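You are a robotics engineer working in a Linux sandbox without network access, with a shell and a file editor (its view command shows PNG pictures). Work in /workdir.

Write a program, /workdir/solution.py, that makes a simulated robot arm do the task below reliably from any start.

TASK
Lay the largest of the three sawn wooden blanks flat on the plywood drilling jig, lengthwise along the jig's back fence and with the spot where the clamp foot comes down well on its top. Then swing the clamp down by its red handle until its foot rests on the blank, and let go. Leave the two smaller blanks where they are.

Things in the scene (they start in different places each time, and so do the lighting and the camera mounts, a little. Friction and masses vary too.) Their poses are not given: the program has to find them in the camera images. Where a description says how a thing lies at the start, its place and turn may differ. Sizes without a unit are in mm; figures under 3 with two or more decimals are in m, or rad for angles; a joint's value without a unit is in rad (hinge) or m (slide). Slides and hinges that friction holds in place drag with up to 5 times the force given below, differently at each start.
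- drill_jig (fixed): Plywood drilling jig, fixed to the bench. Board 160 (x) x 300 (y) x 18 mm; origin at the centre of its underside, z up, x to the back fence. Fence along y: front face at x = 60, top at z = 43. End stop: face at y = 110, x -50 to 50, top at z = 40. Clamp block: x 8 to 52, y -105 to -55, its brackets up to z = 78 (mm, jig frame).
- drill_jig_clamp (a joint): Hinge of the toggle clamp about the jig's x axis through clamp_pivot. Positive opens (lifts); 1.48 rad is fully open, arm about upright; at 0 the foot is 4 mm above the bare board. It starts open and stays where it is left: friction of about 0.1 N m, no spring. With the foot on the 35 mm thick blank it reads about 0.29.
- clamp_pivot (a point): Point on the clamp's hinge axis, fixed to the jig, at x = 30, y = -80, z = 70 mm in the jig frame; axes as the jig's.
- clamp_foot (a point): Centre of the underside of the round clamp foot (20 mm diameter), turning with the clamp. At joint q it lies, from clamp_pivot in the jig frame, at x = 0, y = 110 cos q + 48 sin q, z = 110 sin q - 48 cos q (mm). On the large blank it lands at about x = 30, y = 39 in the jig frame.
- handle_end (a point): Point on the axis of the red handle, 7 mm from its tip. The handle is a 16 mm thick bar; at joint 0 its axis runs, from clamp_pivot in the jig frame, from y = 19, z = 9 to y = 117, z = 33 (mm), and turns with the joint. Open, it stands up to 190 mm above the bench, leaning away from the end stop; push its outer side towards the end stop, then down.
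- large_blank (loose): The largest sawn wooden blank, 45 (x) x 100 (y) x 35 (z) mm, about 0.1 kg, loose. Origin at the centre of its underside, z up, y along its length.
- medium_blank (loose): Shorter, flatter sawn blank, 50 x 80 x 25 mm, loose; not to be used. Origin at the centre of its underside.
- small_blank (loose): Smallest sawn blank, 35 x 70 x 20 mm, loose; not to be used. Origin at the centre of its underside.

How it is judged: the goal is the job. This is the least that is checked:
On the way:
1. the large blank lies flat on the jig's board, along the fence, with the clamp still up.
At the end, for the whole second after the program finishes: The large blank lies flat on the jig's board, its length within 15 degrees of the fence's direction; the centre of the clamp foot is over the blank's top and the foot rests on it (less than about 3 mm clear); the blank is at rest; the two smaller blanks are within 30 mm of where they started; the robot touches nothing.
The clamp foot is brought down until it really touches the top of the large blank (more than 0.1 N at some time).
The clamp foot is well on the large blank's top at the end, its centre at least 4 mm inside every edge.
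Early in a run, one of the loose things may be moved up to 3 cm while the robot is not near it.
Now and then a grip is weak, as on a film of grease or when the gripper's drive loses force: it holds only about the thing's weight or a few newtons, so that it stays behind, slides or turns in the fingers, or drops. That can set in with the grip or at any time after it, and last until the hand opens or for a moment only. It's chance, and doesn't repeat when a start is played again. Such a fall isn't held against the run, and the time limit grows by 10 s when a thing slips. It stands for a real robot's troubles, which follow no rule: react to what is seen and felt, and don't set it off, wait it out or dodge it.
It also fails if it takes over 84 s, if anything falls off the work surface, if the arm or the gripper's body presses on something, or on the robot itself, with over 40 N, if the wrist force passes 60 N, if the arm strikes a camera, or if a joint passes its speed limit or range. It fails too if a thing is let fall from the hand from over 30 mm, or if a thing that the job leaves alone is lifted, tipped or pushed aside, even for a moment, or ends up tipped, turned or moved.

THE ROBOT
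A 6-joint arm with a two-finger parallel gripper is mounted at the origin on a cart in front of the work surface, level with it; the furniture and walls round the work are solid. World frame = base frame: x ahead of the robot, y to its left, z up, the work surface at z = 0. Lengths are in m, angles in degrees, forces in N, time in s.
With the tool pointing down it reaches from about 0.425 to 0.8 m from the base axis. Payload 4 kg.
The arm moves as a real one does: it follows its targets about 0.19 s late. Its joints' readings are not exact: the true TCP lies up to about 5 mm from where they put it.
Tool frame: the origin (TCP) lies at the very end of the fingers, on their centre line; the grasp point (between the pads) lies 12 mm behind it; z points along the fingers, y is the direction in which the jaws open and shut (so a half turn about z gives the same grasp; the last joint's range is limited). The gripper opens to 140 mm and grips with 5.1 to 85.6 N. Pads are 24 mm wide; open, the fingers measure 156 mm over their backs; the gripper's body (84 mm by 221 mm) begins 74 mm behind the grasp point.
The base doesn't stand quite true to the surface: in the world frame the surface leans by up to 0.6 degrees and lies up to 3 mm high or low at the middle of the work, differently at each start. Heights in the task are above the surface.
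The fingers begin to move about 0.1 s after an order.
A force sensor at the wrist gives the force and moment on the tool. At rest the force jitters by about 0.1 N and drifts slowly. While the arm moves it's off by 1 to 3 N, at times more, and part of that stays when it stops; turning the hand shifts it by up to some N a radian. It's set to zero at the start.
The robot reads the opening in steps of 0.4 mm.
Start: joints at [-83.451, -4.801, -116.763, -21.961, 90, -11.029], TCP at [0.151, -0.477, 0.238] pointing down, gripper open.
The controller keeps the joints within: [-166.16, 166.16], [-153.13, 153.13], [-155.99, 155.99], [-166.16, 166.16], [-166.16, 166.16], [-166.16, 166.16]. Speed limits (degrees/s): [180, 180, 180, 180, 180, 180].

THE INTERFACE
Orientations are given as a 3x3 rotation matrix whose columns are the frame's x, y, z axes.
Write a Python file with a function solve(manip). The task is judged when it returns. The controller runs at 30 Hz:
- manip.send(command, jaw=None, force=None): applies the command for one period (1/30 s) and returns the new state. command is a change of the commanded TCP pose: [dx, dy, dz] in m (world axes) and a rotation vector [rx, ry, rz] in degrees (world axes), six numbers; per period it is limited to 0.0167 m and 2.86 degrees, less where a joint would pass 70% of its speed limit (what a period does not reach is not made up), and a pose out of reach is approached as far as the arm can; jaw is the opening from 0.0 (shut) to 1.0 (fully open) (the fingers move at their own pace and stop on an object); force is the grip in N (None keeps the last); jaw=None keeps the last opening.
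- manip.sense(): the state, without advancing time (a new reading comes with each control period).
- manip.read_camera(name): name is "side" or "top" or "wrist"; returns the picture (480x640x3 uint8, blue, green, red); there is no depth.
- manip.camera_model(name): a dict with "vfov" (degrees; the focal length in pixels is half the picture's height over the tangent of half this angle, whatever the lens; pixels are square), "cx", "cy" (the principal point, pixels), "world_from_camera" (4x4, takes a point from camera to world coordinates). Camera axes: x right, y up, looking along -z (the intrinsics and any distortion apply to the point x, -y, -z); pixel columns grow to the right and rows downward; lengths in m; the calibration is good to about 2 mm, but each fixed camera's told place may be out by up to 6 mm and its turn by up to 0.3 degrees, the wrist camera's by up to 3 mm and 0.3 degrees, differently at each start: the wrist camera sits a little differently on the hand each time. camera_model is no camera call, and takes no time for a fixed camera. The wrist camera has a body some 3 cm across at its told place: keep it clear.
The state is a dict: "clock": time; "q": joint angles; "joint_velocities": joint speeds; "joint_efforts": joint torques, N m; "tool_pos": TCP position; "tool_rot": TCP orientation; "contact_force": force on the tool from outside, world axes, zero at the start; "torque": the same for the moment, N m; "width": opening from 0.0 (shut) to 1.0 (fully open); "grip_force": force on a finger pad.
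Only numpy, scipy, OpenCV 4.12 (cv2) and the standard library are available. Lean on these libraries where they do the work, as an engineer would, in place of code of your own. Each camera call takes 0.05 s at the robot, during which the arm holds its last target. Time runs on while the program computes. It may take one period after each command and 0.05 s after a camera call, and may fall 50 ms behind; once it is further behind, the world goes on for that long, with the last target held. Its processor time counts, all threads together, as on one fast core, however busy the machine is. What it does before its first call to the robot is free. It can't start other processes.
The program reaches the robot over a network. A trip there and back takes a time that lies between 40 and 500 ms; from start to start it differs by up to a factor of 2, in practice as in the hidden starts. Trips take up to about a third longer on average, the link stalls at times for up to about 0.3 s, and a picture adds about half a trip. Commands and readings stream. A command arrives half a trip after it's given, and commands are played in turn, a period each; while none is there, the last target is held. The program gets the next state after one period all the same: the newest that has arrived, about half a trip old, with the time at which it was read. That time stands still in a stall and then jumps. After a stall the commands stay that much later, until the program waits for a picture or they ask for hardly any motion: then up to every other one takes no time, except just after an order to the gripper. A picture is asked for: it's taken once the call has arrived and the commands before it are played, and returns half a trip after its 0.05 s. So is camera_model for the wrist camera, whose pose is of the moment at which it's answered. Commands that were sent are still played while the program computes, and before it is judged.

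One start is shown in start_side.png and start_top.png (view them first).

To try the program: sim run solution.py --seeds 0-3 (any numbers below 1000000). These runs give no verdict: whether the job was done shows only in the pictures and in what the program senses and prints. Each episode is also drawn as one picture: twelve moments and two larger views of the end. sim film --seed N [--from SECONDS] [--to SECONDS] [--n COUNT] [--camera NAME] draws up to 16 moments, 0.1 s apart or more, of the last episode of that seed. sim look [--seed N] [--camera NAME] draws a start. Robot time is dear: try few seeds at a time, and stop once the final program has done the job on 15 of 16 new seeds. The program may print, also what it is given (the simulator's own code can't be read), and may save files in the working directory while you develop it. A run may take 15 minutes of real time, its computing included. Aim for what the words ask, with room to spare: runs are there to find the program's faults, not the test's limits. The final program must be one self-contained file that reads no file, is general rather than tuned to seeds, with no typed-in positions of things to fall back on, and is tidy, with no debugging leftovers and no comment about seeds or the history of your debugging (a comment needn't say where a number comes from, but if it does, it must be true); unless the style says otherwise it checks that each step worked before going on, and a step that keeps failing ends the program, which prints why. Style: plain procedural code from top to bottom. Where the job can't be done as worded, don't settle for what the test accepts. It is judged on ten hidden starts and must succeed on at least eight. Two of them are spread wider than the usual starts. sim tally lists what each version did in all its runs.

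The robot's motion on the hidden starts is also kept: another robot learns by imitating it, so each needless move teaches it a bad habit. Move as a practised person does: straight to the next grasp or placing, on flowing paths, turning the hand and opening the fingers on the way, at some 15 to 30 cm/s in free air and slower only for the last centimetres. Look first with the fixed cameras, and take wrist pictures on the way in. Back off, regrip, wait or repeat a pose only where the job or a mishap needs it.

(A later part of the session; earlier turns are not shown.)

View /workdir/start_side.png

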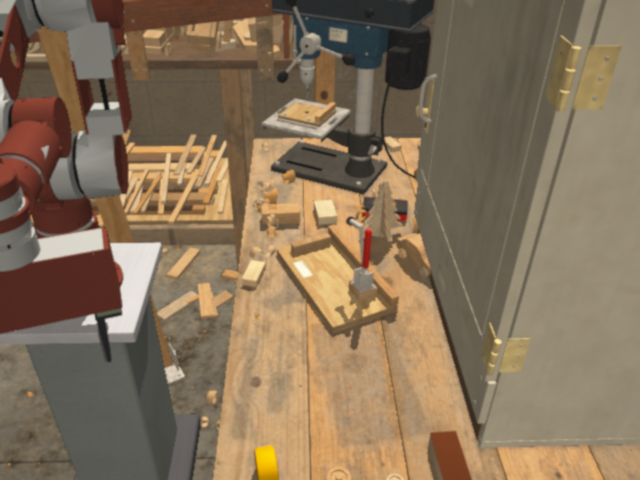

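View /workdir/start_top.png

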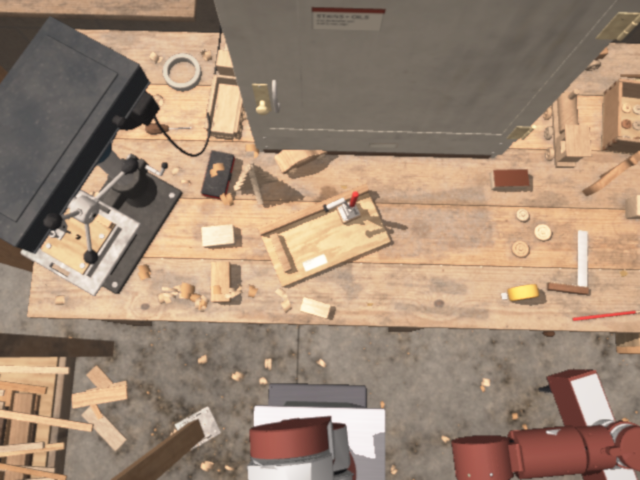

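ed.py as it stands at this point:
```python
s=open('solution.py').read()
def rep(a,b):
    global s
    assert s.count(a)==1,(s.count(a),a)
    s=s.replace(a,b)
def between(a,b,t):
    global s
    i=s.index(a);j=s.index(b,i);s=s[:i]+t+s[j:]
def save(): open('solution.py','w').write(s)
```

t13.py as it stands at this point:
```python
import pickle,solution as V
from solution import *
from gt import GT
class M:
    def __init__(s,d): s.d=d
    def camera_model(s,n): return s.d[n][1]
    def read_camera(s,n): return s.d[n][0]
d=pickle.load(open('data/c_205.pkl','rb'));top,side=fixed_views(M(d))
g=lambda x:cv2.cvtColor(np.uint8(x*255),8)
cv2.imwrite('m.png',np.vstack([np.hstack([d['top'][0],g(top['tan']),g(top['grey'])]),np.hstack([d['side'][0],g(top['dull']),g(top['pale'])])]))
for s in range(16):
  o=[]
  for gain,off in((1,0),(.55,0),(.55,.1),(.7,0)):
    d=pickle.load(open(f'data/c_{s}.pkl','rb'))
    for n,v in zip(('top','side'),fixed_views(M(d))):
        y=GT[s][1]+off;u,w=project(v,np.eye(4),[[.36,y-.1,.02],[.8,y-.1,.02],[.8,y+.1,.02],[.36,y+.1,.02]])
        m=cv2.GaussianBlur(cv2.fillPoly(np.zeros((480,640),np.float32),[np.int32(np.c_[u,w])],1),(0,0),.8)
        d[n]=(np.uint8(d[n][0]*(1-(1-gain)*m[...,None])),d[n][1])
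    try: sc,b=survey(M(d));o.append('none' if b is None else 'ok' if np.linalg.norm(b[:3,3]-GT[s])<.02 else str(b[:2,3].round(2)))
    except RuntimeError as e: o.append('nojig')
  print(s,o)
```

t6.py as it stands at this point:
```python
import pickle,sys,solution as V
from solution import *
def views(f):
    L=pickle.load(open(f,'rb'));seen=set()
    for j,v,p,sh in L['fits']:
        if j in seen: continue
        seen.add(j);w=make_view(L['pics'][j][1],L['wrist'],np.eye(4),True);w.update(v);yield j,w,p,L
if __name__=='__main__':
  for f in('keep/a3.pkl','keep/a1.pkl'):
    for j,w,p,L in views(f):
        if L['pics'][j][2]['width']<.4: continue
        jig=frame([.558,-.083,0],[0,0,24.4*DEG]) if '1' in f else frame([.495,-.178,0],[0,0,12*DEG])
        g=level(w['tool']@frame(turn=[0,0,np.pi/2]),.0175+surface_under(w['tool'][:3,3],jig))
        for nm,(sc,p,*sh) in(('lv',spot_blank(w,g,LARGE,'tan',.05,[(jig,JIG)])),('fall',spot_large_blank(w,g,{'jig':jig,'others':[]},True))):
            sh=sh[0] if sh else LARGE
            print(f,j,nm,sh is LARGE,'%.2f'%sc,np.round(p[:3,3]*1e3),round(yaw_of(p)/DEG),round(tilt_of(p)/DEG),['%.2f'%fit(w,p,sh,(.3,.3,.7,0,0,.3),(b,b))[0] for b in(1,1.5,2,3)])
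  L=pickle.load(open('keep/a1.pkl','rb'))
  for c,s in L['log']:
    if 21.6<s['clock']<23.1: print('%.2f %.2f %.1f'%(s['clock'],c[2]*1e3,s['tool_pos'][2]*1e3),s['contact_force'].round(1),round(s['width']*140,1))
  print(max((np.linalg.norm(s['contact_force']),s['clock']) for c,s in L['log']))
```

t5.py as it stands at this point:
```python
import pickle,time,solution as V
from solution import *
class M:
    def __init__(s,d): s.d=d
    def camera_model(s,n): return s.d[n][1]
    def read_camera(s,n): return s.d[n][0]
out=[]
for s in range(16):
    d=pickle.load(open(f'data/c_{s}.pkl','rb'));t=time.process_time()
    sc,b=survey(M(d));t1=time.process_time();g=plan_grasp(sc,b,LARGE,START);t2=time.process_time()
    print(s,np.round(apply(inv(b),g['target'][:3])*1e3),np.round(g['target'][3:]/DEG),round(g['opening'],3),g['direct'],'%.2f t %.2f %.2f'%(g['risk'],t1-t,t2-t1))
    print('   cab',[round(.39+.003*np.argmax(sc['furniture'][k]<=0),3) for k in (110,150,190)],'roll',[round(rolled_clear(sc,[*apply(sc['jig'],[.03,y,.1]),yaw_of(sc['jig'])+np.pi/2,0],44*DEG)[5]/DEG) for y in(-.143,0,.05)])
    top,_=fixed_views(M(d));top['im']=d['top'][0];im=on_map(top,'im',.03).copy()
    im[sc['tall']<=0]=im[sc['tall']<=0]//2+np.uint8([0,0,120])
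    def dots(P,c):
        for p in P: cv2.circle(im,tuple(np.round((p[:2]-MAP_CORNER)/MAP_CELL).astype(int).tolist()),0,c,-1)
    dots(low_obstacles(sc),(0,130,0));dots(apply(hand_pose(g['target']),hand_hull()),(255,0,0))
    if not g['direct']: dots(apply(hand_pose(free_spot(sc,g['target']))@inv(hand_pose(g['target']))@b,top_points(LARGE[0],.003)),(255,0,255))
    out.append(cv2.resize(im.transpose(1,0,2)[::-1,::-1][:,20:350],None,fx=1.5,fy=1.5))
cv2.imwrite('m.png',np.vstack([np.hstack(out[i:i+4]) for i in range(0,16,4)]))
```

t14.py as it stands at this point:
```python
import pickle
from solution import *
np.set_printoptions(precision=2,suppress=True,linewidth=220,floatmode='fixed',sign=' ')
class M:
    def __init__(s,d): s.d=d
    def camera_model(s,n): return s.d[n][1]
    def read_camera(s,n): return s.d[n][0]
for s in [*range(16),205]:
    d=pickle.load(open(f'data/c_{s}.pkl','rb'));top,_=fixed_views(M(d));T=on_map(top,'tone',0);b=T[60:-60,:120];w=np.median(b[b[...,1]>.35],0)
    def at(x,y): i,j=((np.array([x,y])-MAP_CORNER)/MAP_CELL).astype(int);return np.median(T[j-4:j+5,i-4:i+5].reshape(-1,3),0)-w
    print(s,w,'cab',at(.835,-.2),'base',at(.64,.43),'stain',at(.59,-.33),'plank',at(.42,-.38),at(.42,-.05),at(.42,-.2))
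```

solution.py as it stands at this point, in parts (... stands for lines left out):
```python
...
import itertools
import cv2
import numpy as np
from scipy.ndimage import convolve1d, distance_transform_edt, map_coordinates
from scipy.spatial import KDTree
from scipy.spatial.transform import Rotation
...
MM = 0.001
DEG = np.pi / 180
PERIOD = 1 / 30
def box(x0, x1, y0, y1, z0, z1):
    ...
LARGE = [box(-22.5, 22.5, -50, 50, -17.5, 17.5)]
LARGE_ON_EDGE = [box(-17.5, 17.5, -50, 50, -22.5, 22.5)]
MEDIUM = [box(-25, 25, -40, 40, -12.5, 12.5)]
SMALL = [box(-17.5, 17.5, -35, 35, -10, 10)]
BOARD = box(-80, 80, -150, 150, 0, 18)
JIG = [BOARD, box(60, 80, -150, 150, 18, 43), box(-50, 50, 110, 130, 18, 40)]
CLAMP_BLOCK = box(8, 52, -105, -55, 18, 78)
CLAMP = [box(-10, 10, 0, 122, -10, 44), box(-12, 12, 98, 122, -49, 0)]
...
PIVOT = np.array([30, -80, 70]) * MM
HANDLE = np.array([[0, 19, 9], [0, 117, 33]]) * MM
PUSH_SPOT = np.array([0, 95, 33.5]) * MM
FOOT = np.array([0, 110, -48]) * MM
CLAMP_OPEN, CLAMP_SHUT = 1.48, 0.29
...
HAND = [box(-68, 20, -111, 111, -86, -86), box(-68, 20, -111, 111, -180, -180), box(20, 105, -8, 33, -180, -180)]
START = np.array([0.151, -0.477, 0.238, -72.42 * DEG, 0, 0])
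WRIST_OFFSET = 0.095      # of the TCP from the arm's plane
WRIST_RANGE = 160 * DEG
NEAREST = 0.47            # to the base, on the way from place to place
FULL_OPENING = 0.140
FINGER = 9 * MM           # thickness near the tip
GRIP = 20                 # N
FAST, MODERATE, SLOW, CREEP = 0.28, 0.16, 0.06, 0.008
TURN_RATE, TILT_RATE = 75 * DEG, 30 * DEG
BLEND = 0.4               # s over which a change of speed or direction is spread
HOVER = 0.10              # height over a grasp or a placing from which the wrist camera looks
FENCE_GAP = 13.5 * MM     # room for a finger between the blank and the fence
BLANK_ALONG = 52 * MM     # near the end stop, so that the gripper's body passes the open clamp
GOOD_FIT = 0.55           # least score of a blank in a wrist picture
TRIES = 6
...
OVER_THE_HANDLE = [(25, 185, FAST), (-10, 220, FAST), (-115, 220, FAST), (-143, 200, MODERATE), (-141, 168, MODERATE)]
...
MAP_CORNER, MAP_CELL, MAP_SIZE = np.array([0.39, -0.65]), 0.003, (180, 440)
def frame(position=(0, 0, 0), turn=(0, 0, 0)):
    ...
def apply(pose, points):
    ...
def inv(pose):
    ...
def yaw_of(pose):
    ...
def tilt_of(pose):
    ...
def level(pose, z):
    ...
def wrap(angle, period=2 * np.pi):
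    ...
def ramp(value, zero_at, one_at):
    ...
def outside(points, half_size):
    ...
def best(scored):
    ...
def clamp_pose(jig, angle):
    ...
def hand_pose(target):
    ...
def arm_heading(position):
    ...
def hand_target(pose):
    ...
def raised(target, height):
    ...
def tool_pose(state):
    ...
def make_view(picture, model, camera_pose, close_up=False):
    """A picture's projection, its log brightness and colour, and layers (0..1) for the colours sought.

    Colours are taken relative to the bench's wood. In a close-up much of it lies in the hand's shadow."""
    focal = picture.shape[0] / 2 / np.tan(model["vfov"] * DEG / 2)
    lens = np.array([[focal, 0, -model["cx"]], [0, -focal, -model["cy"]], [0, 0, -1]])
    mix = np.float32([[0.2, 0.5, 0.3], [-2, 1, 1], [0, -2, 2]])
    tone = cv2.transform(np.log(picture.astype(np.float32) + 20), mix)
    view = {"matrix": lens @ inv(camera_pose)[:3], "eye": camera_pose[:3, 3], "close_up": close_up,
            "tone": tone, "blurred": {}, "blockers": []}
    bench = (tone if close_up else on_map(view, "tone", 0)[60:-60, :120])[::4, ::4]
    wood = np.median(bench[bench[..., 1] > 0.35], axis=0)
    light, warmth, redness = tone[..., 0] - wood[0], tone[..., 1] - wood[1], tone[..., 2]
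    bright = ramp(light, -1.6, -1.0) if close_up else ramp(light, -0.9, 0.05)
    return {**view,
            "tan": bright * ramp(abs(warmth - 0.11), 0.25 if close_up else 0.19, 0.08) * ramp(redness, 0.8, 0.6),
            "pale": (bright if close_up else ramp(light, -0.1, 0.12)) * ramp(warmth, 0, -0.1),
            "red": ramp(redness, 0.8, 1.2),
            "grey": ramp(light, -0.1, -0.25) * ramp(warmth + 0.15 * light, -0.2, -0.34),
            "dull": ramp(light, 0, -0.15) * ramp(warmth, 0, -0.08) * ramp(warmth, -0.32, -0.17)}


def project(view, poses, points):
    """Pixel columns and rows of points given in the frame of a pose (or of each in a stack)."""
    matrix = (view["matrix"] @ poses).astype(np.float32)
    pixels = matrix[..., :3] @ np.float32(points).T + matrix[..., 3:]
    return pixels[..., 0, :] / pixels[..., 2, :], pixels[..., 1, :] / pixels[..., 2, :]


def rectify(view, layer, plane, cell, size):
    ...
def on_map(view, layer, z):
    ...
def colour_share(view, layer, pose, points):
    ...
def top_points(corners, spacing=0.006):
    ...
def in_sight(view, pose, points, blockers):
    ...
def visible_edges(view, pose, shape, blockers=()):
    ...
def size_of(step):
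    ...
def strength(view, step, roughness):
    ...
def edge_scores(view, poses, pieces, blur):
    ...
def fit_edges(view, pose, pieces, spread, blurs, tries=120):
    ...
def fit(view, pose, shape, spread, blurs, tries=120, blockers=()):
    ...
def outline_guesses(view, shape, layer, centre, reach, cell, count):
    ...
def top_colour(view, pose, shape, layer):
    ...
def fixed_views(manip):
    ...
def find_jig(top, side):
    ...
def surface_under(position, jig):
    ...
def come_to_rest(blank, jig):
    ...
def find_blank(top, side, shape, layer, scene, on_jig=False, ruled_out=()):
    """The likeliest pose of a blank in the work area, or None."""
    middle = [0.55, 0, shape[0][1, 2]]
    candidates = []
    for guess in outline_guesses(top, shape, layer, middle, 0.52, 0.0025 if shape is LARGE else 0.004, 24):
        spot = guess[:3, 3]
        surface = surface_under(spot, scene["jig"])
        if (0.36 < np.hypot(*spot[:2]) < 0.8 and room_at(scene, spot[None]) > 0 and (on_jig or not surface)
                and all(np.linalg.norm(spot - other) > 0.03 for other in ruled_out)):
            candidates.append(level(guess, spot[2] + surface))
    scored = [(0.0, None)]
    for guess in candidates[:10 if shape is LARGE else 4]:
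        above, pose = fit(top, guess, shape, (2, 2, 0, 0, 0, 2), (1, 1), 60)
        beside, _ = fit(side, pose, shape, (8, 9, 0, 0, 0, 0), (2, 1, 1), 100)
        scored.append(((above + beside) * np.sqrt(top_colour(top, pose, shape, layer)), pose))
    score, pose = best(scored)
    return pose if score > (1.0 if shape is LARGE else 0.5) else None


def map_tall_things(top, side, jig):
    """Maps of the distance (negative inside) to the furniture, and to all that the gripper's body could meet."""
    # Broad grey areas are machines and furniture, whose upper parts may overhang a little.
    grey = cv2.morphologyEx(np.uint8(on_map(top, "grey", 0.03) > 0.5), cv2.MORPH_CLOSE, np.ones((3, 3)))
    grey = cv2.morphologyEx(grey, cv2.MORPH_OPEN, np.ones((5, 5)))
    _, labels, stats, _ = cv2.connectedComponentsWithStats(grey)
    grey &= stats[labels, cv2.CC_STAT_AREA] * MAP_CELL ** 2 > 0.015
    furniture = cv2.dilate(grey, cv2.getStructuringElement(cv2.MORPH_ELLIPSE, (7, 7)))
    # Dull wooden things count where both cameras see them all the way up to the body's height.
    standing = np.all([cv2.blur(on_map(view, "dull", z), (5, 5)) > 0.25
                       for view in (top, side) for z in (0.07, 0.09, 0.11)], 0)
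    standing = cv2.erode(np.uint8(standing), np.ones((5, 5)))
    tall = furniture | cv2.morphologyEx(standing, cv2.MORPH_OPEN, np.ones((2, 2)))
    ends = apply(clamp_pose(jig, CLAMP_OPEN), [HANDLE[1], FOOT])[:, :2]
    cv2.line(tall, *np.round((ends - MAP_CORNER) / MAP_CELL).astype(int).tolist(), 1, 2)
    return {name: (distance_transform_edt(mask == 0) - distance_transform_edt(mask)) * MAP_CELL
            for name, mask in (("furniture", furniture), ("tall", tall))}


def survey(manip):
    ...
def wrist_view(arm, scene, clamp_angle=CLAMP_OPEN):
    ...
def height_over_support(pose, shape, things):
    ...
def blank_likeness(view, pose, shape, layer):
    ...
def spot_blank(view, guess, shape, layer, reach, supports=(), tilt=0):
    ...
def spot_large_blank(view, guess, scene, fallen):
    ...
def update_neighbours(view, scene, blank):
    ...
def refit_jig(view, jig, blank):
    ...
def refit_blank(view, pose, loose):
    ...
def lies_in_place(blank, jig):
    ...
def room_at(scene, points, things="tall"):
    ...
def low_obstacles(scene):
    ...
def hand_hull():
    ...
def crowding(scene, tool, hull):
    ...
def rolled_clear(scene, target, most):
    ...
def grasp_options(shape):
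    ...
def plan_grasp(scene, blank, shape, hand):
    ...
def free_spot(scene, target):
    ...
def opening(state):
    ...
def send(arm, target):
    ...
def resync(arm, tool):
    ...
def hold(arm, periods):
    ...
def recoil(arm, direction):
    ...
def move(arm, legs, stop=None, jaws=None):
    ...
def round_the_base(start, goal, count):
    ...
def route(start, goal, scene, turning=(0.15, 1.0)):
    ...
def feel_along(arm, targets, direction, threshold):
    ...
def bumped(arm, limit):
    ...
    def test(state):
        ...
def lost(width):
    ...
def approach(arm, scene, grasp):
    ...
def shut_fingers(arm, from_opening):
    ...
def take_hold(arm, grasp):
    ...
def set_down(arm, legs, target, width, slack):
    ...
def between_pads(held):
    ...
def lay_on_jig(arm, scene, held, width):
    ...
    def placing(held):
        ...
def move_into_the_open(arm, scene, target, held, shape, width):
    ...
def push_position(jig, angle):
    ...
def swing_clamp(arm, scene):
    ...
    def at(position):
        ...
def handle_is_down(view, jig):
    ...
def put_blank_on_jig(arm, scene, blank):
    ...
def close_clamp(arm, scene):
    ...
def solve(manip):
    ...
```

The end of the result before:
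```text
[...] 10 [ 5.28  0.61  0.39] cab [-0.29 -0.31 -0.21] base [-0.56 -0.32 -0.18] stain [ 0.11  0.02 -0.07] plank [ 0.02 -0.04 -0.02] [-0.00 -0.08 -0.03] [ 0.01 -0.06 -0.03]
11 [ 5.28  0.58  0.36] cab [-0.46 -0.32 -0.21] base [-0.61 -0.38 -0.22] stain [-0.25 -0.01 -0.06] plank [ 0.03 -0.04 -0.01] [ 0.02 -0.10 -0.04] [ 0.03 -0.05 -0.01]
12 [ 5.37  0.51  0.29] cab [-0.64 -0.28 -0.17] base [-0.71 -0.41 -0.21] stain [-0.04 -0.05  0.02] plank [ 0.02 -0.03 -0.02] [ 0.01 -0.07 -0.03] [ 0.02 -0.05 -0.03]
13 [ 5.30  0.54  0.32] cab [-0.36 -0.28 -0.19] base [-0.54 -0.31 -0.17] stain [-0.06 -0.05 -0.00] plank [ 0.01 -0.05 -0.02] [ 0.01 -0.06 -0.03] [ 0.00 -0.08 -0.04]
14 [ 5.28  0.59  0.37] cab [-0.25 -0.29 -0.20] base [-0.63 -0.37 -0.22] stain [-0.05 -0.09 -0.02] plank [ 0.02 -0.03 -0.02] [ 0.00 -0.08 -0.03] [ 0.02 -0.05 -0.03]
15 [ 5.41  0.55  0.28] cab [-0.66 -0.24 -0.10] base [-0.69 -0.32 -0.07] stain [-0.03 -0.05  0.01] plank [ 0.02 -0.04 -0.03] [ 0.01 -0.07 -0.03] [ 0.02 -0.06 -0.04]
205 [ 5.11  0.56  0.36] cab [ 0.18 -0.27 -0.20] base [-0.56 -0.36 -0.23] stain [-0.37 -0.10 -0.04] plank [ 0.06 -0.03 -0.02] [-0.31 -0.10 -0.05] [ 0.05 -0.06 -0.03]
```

```bash
cd /workdir; cp solution.py keep/v1.py; python3 - <<'E'
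from ed import *
between('    light, warmth, redness = tone','def project','''    light, warmth, redness = cv2.split(tone - wood)
    bright = ramp(light, -1.6, -1.0) if close_up else ramp(light, -1.2, -0.5)
    shade_free = warmth - 0.1 * np.minimum(light, 0) * (not close_up)
    return {**view, "light": light,
            "tan": bright * ramp(abs(shade_free - 0.11), 0.25 if close_up else 0.19, 0.08) * ramp(redness, 0.4, 0.2),
            "pale": bright * ramp(shade_free, 0, -0.1) * (1 if close_up else ramp(light - 2 * shade_free, 0.1, 0.35)),
            "red": ramp(redness, 0.45, 0.85),
            "grey": ramp(warmth + 0.5 * redness, -0.19, -0.31),
            "dull": ramp(light, 0, -0.15) * ramp(warmth, 0, -0.08) * ramp(warmth, -0.32, -0.17)}


''')
between('def map_tall','    ends = apply(clamp_pose(jig, CLAMP_OPEN), [HANDLE','''def patches(mask):
    """For each cell of a tidied map mask, the statistics (as OpenCV gives them) of its patch; -1 off the mask."""
    mask = cv2.morphologyEx(np.uint8(mask), cv2.MORPH_CLOSE, np.ones((3, 3)))
    _, labels, stats, _ = cv2.connectedComponentsWithStats(cv2.morphologyEx(mask, cv2.MORPH_OPEN, np.ones((5, 5))))
    stats[0] = -1
    return stats[labels]


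def map_tall_things(top, side, jig):
    """Maps of the distance (negative inside) to the furniture, and to all that the gripper's body could meet."""
    # Broad grey areas, dark or bright, are machines and furniture, whose upper parts may overhang a little.
    grey, light = on_map(top, "grey", 0.03) > 0.5, on_map(top, "light", 0.03)
    areas = [patches(grey & part)[..., cv2.CC_STAT_AREA] * MAP_CELL ** 2 for part in (light < -0.2, light > -0.35)]
    furniture = cv2.dilate(np.uint8(np.maximum(*areas) > 0.015), cv2.getStructuringElement(cv2.MORPH_ELLIPSE, (7, 7)))
    # Dull wooden things count where both cameras see them all the way up to the body's height.
    # A dark patch that comes in over the map's near edge is only the robot's shadow.
    standing = np.all([cv2.blur(on_map(view, "dull", z), (5, 5)) > 0.25
                       for view in (top, side) for z in (0.07, 0.09, 0.11)], 0)
    standing &= patches(on_map(top, "light", 0.09) < -0.15)[..., cv2.CC_STAT_LEFT] != 0
    standing = cv2.erode(np.uint8(standing), np.ones((5, 5)))
    tall = furniture | cv2.morphologyEx(standing, cv2.MORPH_OPEN, np.ones((2, 2)))
''')
rep('(1.0 if shape is LARGE else 0.5)','(0.85 if shape is LARGE else 0.5)')
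save()
E
OMP_NUM_THREADS=1 python3 t13.py; sed -i 's/for s in range(16)/for s in [205,*range(1,16)]/' t5.py;  OMP_NUM_THREADS=1 python3 t5.py | sed 's/np.float64//g' | paste - -; OMP_NUM_THREADS=1 python3 t6.py | head -18 | cut -c1-52
```

View /workdir/m.png

```text
0 ['ok', 'ok', 'ok', 'ok']
1 ['ok', 'ok', 'ok', 'ok']
2 ['ok', 'ok', 'ok', 'ok']
3 ['ok', 'ok', 'ok', 'ok']
4 ['ok', 'ok', 'ok', 'ok']
5 ['ok', 'ok', 'ok', 'ok']
6 ['ok', 'ok', 'ok', 'ok']
7 ['ok', 'ok', 'ok', 'ok']
8 ['ok', 'ok', 'ok', 'ok']
9 ['ok', 'ok', 'ok', 'ok']
10 ['ok', 'ok', 'ok', 'ok']
11 ['ok', 'ok', 'ok', 'ok']
12 ['ok', 'ok', 'ok', 'ok']
13 ['ok', 'ok', 'ok', 'ok']
14 ['ok', 'ok', 'ok', 'ok']
15 ['ok', 'ok', 'ok', 'ok']
205 [ 0.  0. -5.] [-28.   8.   0.] 0.065 True 0.00 t 1.88 0.02	   cab [(0.792), (0.792), (0.792)] roll [0, 0, 0]
1 [ 0. -0. -5.] [83.  8.  0.] 0.065 True 0.00 t 1.54 0.04	   cab [(0.783), (0.783), (0.783)] roll [0, 0, 0]
2 [ 0.  0. -4.] [ 38. -15.   0.] 0.12 False 0.00 t 1.42 0.03	   cab [(0.795), (0.795), (0.795)] roll [0, 0, 0]
3 [ 0.  0. -5.] [29.  8.  0.] 0.065 True 0.00 t 1.39 0.04	   cab [(0.789), (0.789), (0.792)] roll [0, 0, 0]
4 [-0.  0. -5.] [59.  8.  0.] 0.065 True 0.00 t 1.75 0.04	   cab [(0.783), (0.783), (0.783)] roll [0, 0, 0]
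5 [ 0.  0. -5.] [114.   8.   0.] 0.065 True 0.00 t 1.71 0.03	   cab [(0.786), (0.786), (0.789)] roll [0, 0, 0]
6 [-0.  0. -5.] [24.  8.  0.] 0.065 True 0.00 t 1.60 0.04	   cab [(0.795), (0.795), (0.795)] roll [0, 0, 0]
7 [ 0. -0. -4.] [ 22. -15.   0.] 0.12 False 0.01 t 1.51 0.04	   cab [(0.792), (0.795), (0.792)] roll [0, 0, 0]
8 [ 0.  0. -5.] [84.  8.  0.] 0.065 True 0.00 t 1.58 0.05	   cab [(0.789), (0.789), (0.792)] roll [0, 0, 0]
9 [ 0. 12. -6.] [-103.   -0.    0.] 0.065 True 0.03 t 1.59 0.05	   cab [(0.798), (0.798), (0.798)] roll [26, 0, 0]
10 [ 0. -0. -5.] [-26.   8.   0.] 0.065 True 0.00 t 1.86 0.04	   cab [(0.789), (0.789), (0.789)] roll [0, 0, 0]
11 [ -0. -12.  -6.] [30. -0.  0.] 0.065 True 0.00 t 1.67 0.04	   cab [(0.78), (0.783), (0.78)] roll [0, 0, 0]
12 [ 0.  0. -5.] [96.  8.  0.] 0.065 True 0.00 t 1.76 0.07	   cab [(0.792), (0.792), (0.792)] roll [0, 0, 0]
13 [ 0.  0. -5.] [64.  8.  0.] 0.065 True 0.00 t 1.78 0.05	   cab [(0.795), (0.795), (0.795)] roll [0, 0, 0]
14 [ 0. -0. -5.] [-19.   8.   0.] 0.065 True 0.00 t 1.66 0.04	   cab [(0.792), (0.792), (0.789)] roll [8, 0, 0]
15 [ 0.  0. -5.] [-6.  8.  0.] 0.065 True 0.02 t 1.64 0.04	   cab [(0.792), (0.792), (0.795)] roll [0, 0, 0]
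keep/a3.pkl 2 lv True 0.64 [566. 176.  12.] 119 0 ['
keep/a3.pkl 2 fall True 0.64 [566. 176.  12.] 119 0 
keep/a3.pkl 5 lv True 0.54 [563.  80.  21.] 89 0 ['0
keep/a3.pkl 5 fall True 0.58 [593.  78.  20.] 89 0 [
keep/a3.pkl 8 lv True 0.56 [529. 385.  11.] 2 0 ['0.
keep/a3.pkl 8 fall True 0.56 [529. 385.  11.] 2 0 ['
keep/a3.pkl 11 lv True 0.55 [591. 366.   9.] 0 0 ['0
keep/a3.pkl 11 fall True 0.55 [591. 366.   9.] 0 0 [
keep/a1.pkl 2 lv True 0.73 [461. 244.  11.] 174 0 ['
keep/a1.pkl 2 fall True 0.73 [461. 244.  11.] 174 0 
keep/a1.pkl 3 lv True 0.80 [462. 245.  12.] 174 0 ['
keep/a1.pkl 3 fall True 0.80 [462. 245.  12.] 174 0 
keep/a1.pkl 6 lv True 0.61 [564. -32.  34.] 24 0 ['0
keep/a1.pkl 6 fall True 0.61 [564. -32.  34.] 24 0 [
keep/a1.pkl 7 lv True 0.75 [494. 132.  15.] 24 0 ['0
keep/a1.pkl 7 fall True 0.75 [494. 132.  15.] 24 0 [
keep/a1.pkl 10 lv True 0.60 [563. -32.  33.] 24 0 ['
keep/a1.pkl 10 fall True 0.60 [563. -32.  33.] 24 0
```

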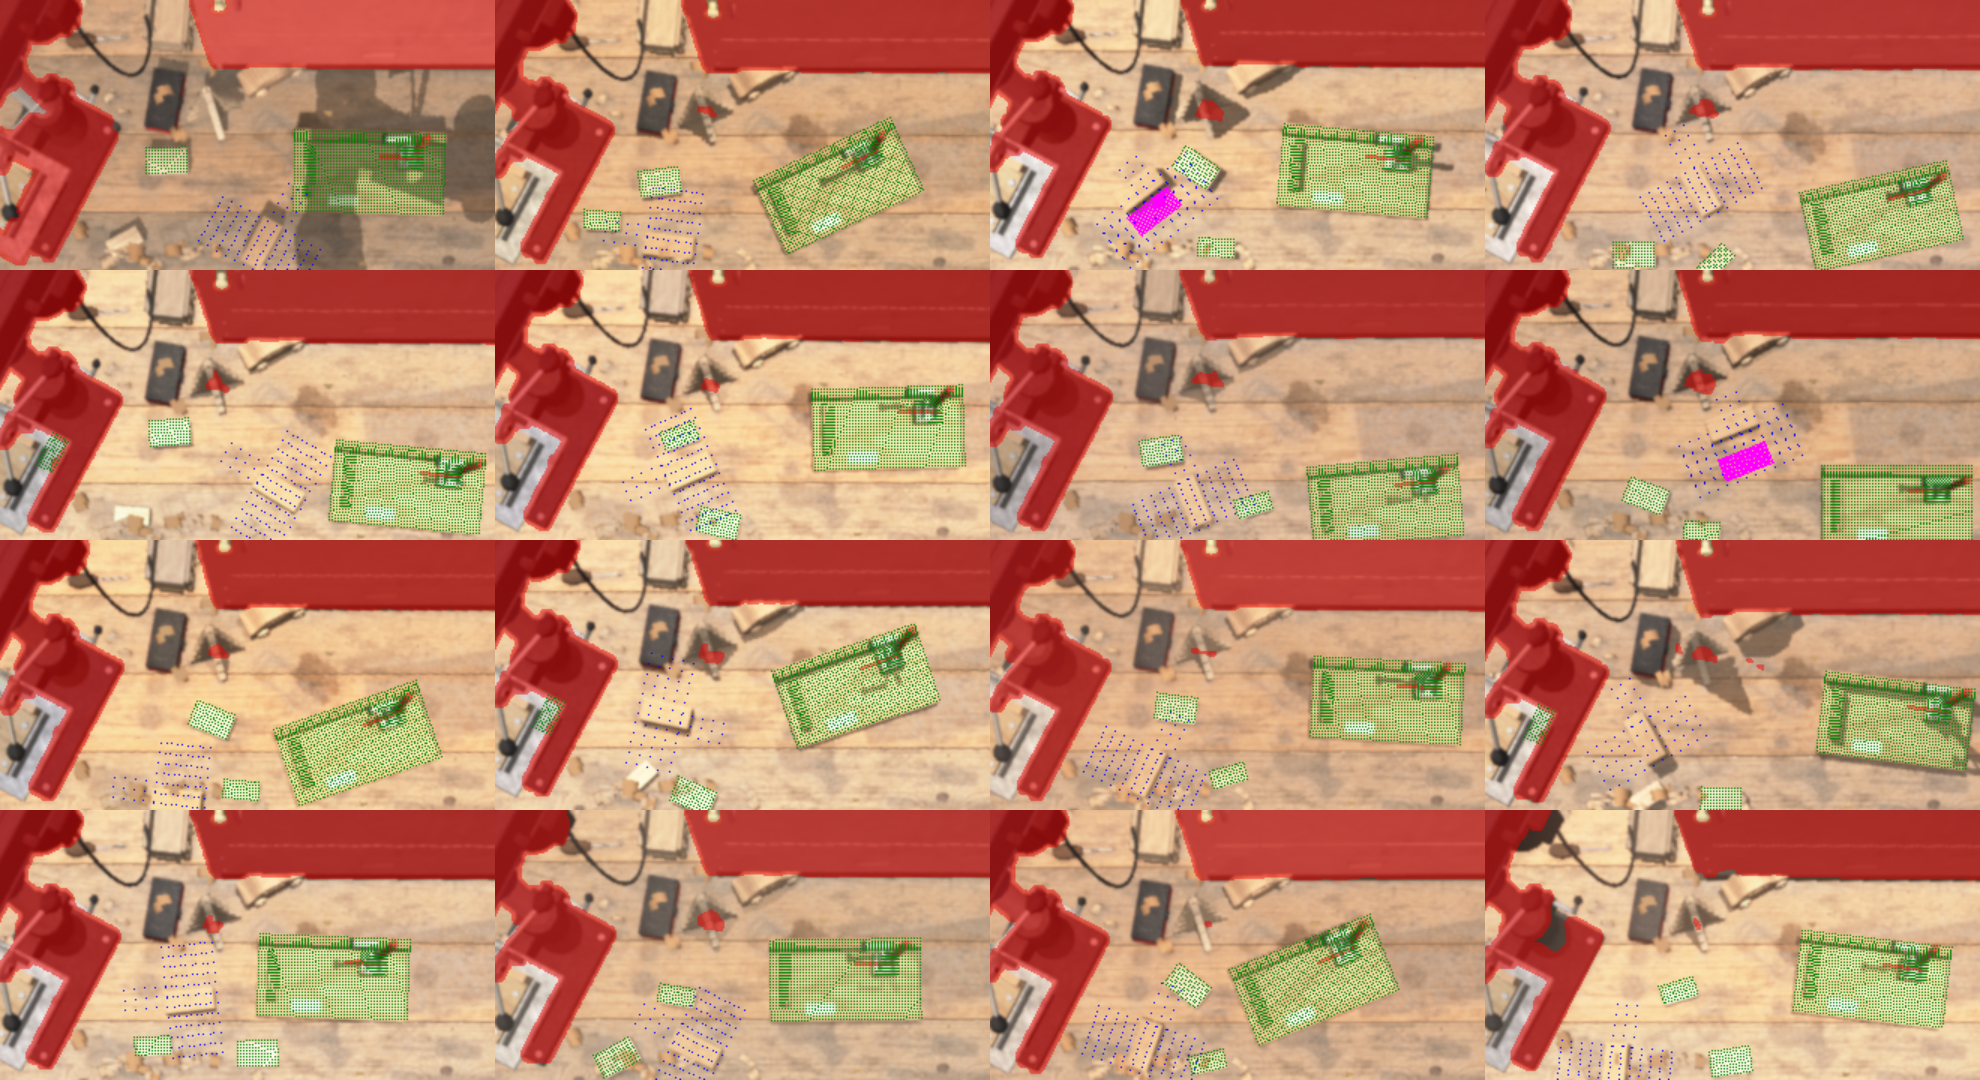

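```bash
cd /workdir; python3 - <<'E'
from ed import *
rep('''"pale": bright * ramp(shade_free, 0, -0.1) * (1 if close_up else ramp(light - 2 * shade_free, 0.1, 0.35)),''','''"pale": bright * ramp(shade_free, 0, -0.1) * (1 if close_up else 0.3 + 0.7 * ramp(light, -0.05, 0.12)),''')
rep('''room_at(scene, spot[None]) > 0 and (on_jig or not surface)
                and all''','''(on_jig or not surface)
                and room_at(scene, spot[None], "furniture") > (0.005 if shape is LARGE else 0.02)
                and all''')
save()
E
OMP_NUM_THREADS=1 python3 t5.py >/dev/null; cp m.png m2.png
cat > fault.py <<'E'
def put_blank_on_jig(arm,scene,blank):
    scene['tall']=scene['furniture'];g=plan_grasp(scene,blank,LARGE,arm['target']);approach(arm,scene,g);hold(arm,15)
    t=arm['target'];print('touched',feel_along(arm,[raised(t,-h) for h in np.arange(0,.068,.0006)],np.array([0,0,-1]),4),arm['manip'].sense()['tool_pos'])
    raise RuntimeError('probe')
E
cat solution.py hook.py fault.py > dev.py; sim run dev.py --seeds 7
```

View /workdir/m2.png

```text
seed 7: ran (10.66 s, 0.83 s of it while the program computed)
  peaks (forces smoothed over 0.04 s; joint_speed as a share of its limit): {'wrist_N': 20.2, 'joint_speed': 0.27}
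  printed:
      1.8 survey jig (456.8 -216.1 0.0 yaw 0.2 tilt 0.0) blank (620.5 117.2 17.5 yaw 21.7 tilt 0.0) others ['(477.3 287.9 12.5 yaw 160.2 tilt 0.0)', '(406.7 175.4 10.0 yaw -3.9 tilt 0.0)']
      1.8 plan_grasp off [ 0. -0. -5.] yaw 112 lean 8 open 65 direct True risk 0.00
      9.0 feel_along True after 47.7 mm (cmd 47.3)
    touched True [0.62267942 0.11800804 0.06513121]
    Stopped: probe.
seed 7 drawn, picture: /workdir/pics/film_45_7.png
1 run
```

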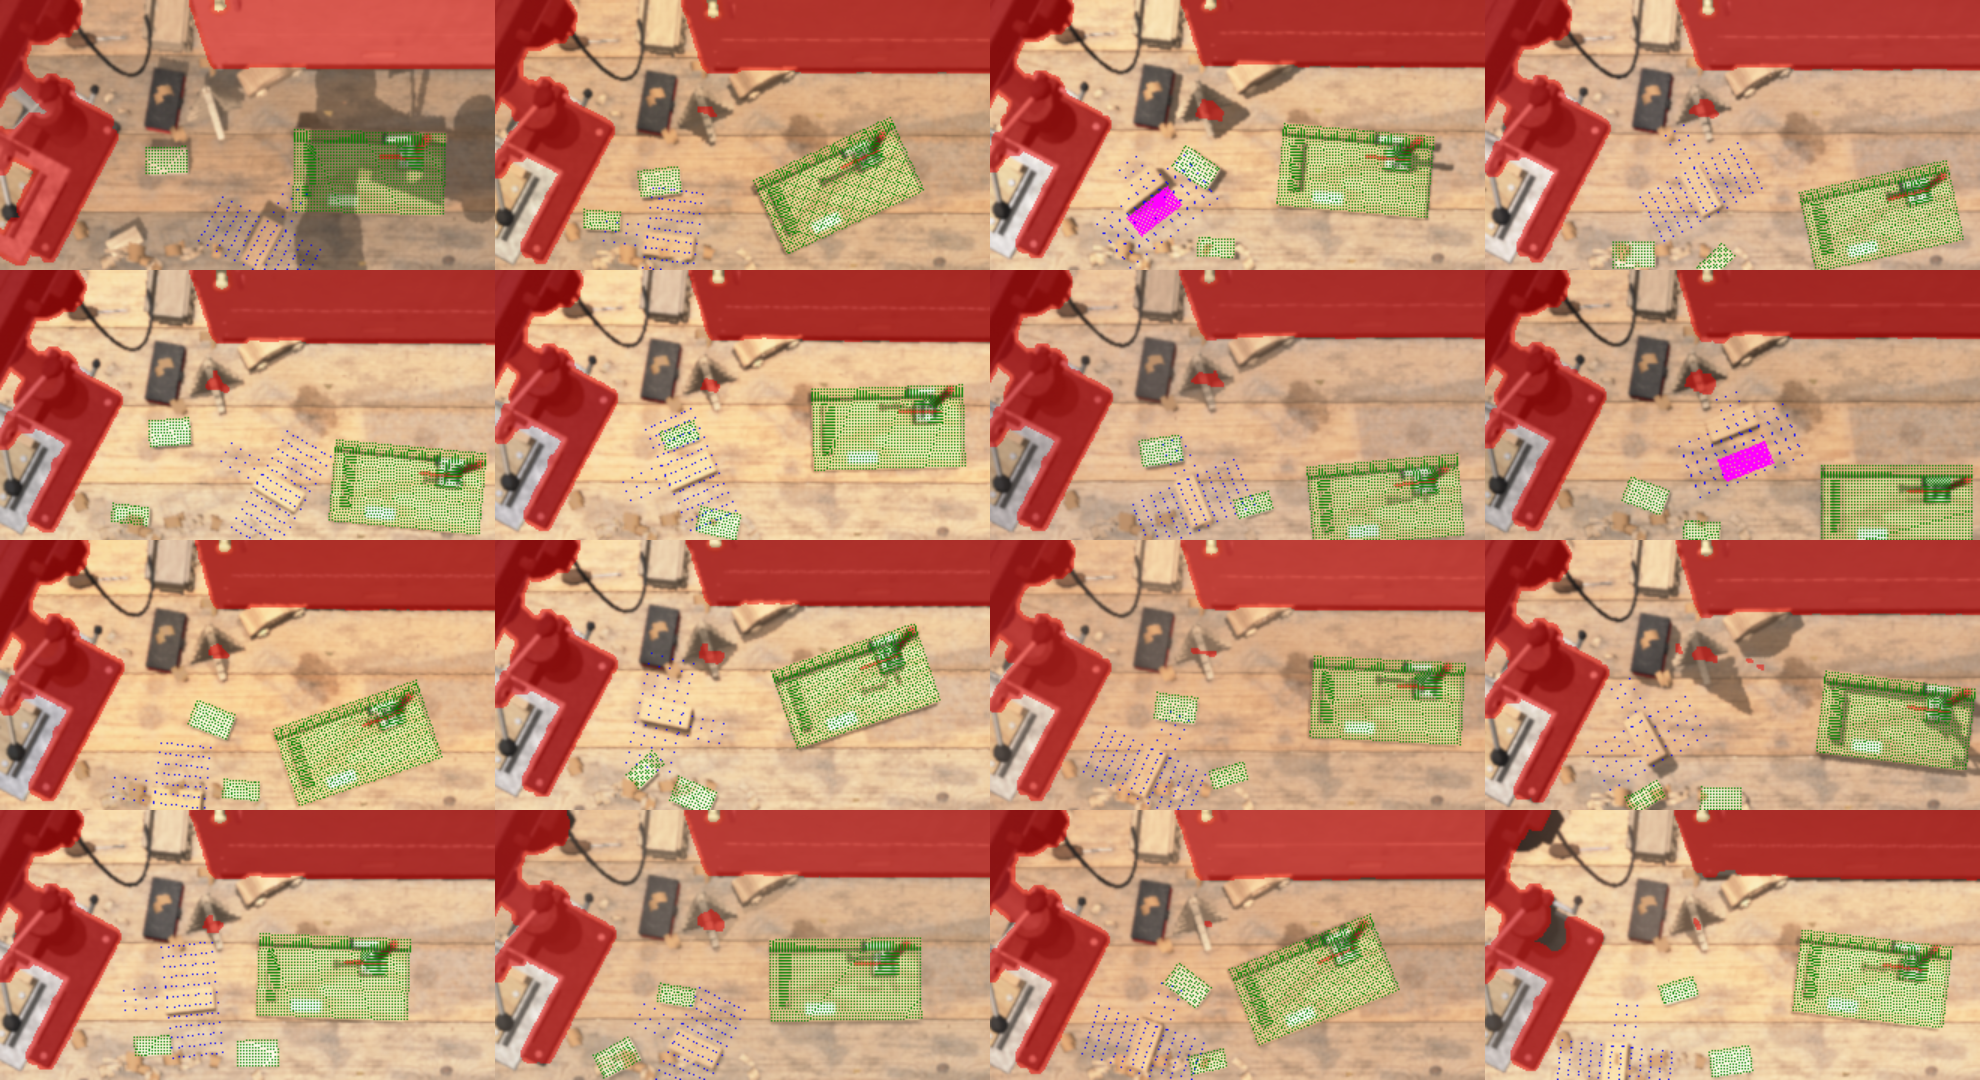

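```bash
cd /workdir; cat > fault.py <<'E'
def put_blank_on_jig(arm,scene,blank):
    for t in ([.572,.19,.1,90*DEG,0,0],[.63,.125,.1,90*DEG,0,0]):
        t=np.array(t);move(arm,route(arm['target'],t,scene,(0,.8)));hold(arm,15)
        print('touched',feel_along(arm,[raised(t,-h) for h in np.arange(0,.058,.0006)],np.array([0,0,-1]),4),arm['manip'].sense()['tool_pos'],'room',room_at(scene,apply(hand_pose(t),hand_hull()[:60])).min())
        move(arm,[(t,MODERATE)])
    raise RuntimeError('probe')
E
cat solution.py hook.py fault.py > dev.py; sim run dev.py --seeds 7
cat > t15.py <<'E'
import pickle
from solution import *
class M:
    def __init__(s,d): s.d=d
    def camera_model(s,n): return s.d[n][1]
    def read_camera(s,n): return s.d[n][0]
rows=[]
for s in [205,14,15,10,1,11]:
    d=pickle.load(open(f'data/c_{s}.pkl','rb'));r=[]
    for n,v in zip(('top','side'),fixed_views(M(d))):
        v['im']=d[n][0];T=on_map(v,'tone',0)[60:-60,:120];w=np.median(T[T[...,1]>.35],0)
        v['w']=cv2.cvtColor(np.uint8(np.clip(128+(v['tone'][...,1]-w[1])*700,0,255)),8);v['d']=cv2.cvtColor(np.uint8(v['dull']*255),8)
        r+=[cv2.resize(on_map(v,k,.09)[230:330,60:140].transpose(1,0,2)[::-1,::-1],None,fx=3,fy=3) for k in('im','w','d')]
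    rows.append(np.hstack(r))
cv2.imwrite('m.png',np.vstack(rows))
E
python3 t15.py
```

View /workdir/m.png

```text
seed 7: ran (17.33 s, 0.83 s of it while the program computed)
  peaks (forces smoothed over 0.04 s; joint_speed as a share of its limit): {'wrist_N': 1.82, 'joint_speed': 0.24}
  printed:
      1.8 survey jig (456.8 -216.1 0.0 yaw 0.2 tilt 0.0) blank (620.5 117.2 17.5 yaw 21.7 tilt 0.0) others ['(477.3 287.9 12.5 yaw 160.2 tilt 0.0)', '(406.7 175.4 10.0 yaw -3.9 tilt 0.0)']
      9.3 feel_along False after 54.3 mm (cmd 57.6)
    touched False [0.5720275  0.19035682 0.04570607] room -0.004999999999999929
     15.0 feel_along False after 53.3 mm (cmd 57.6)
    touched False [0.63001184 0.1253455  0.04674668] room 0.003
    Stopped: probe.
seed 7 drawn, picture: /workdir/pics/film_46_7.png
1 run
```

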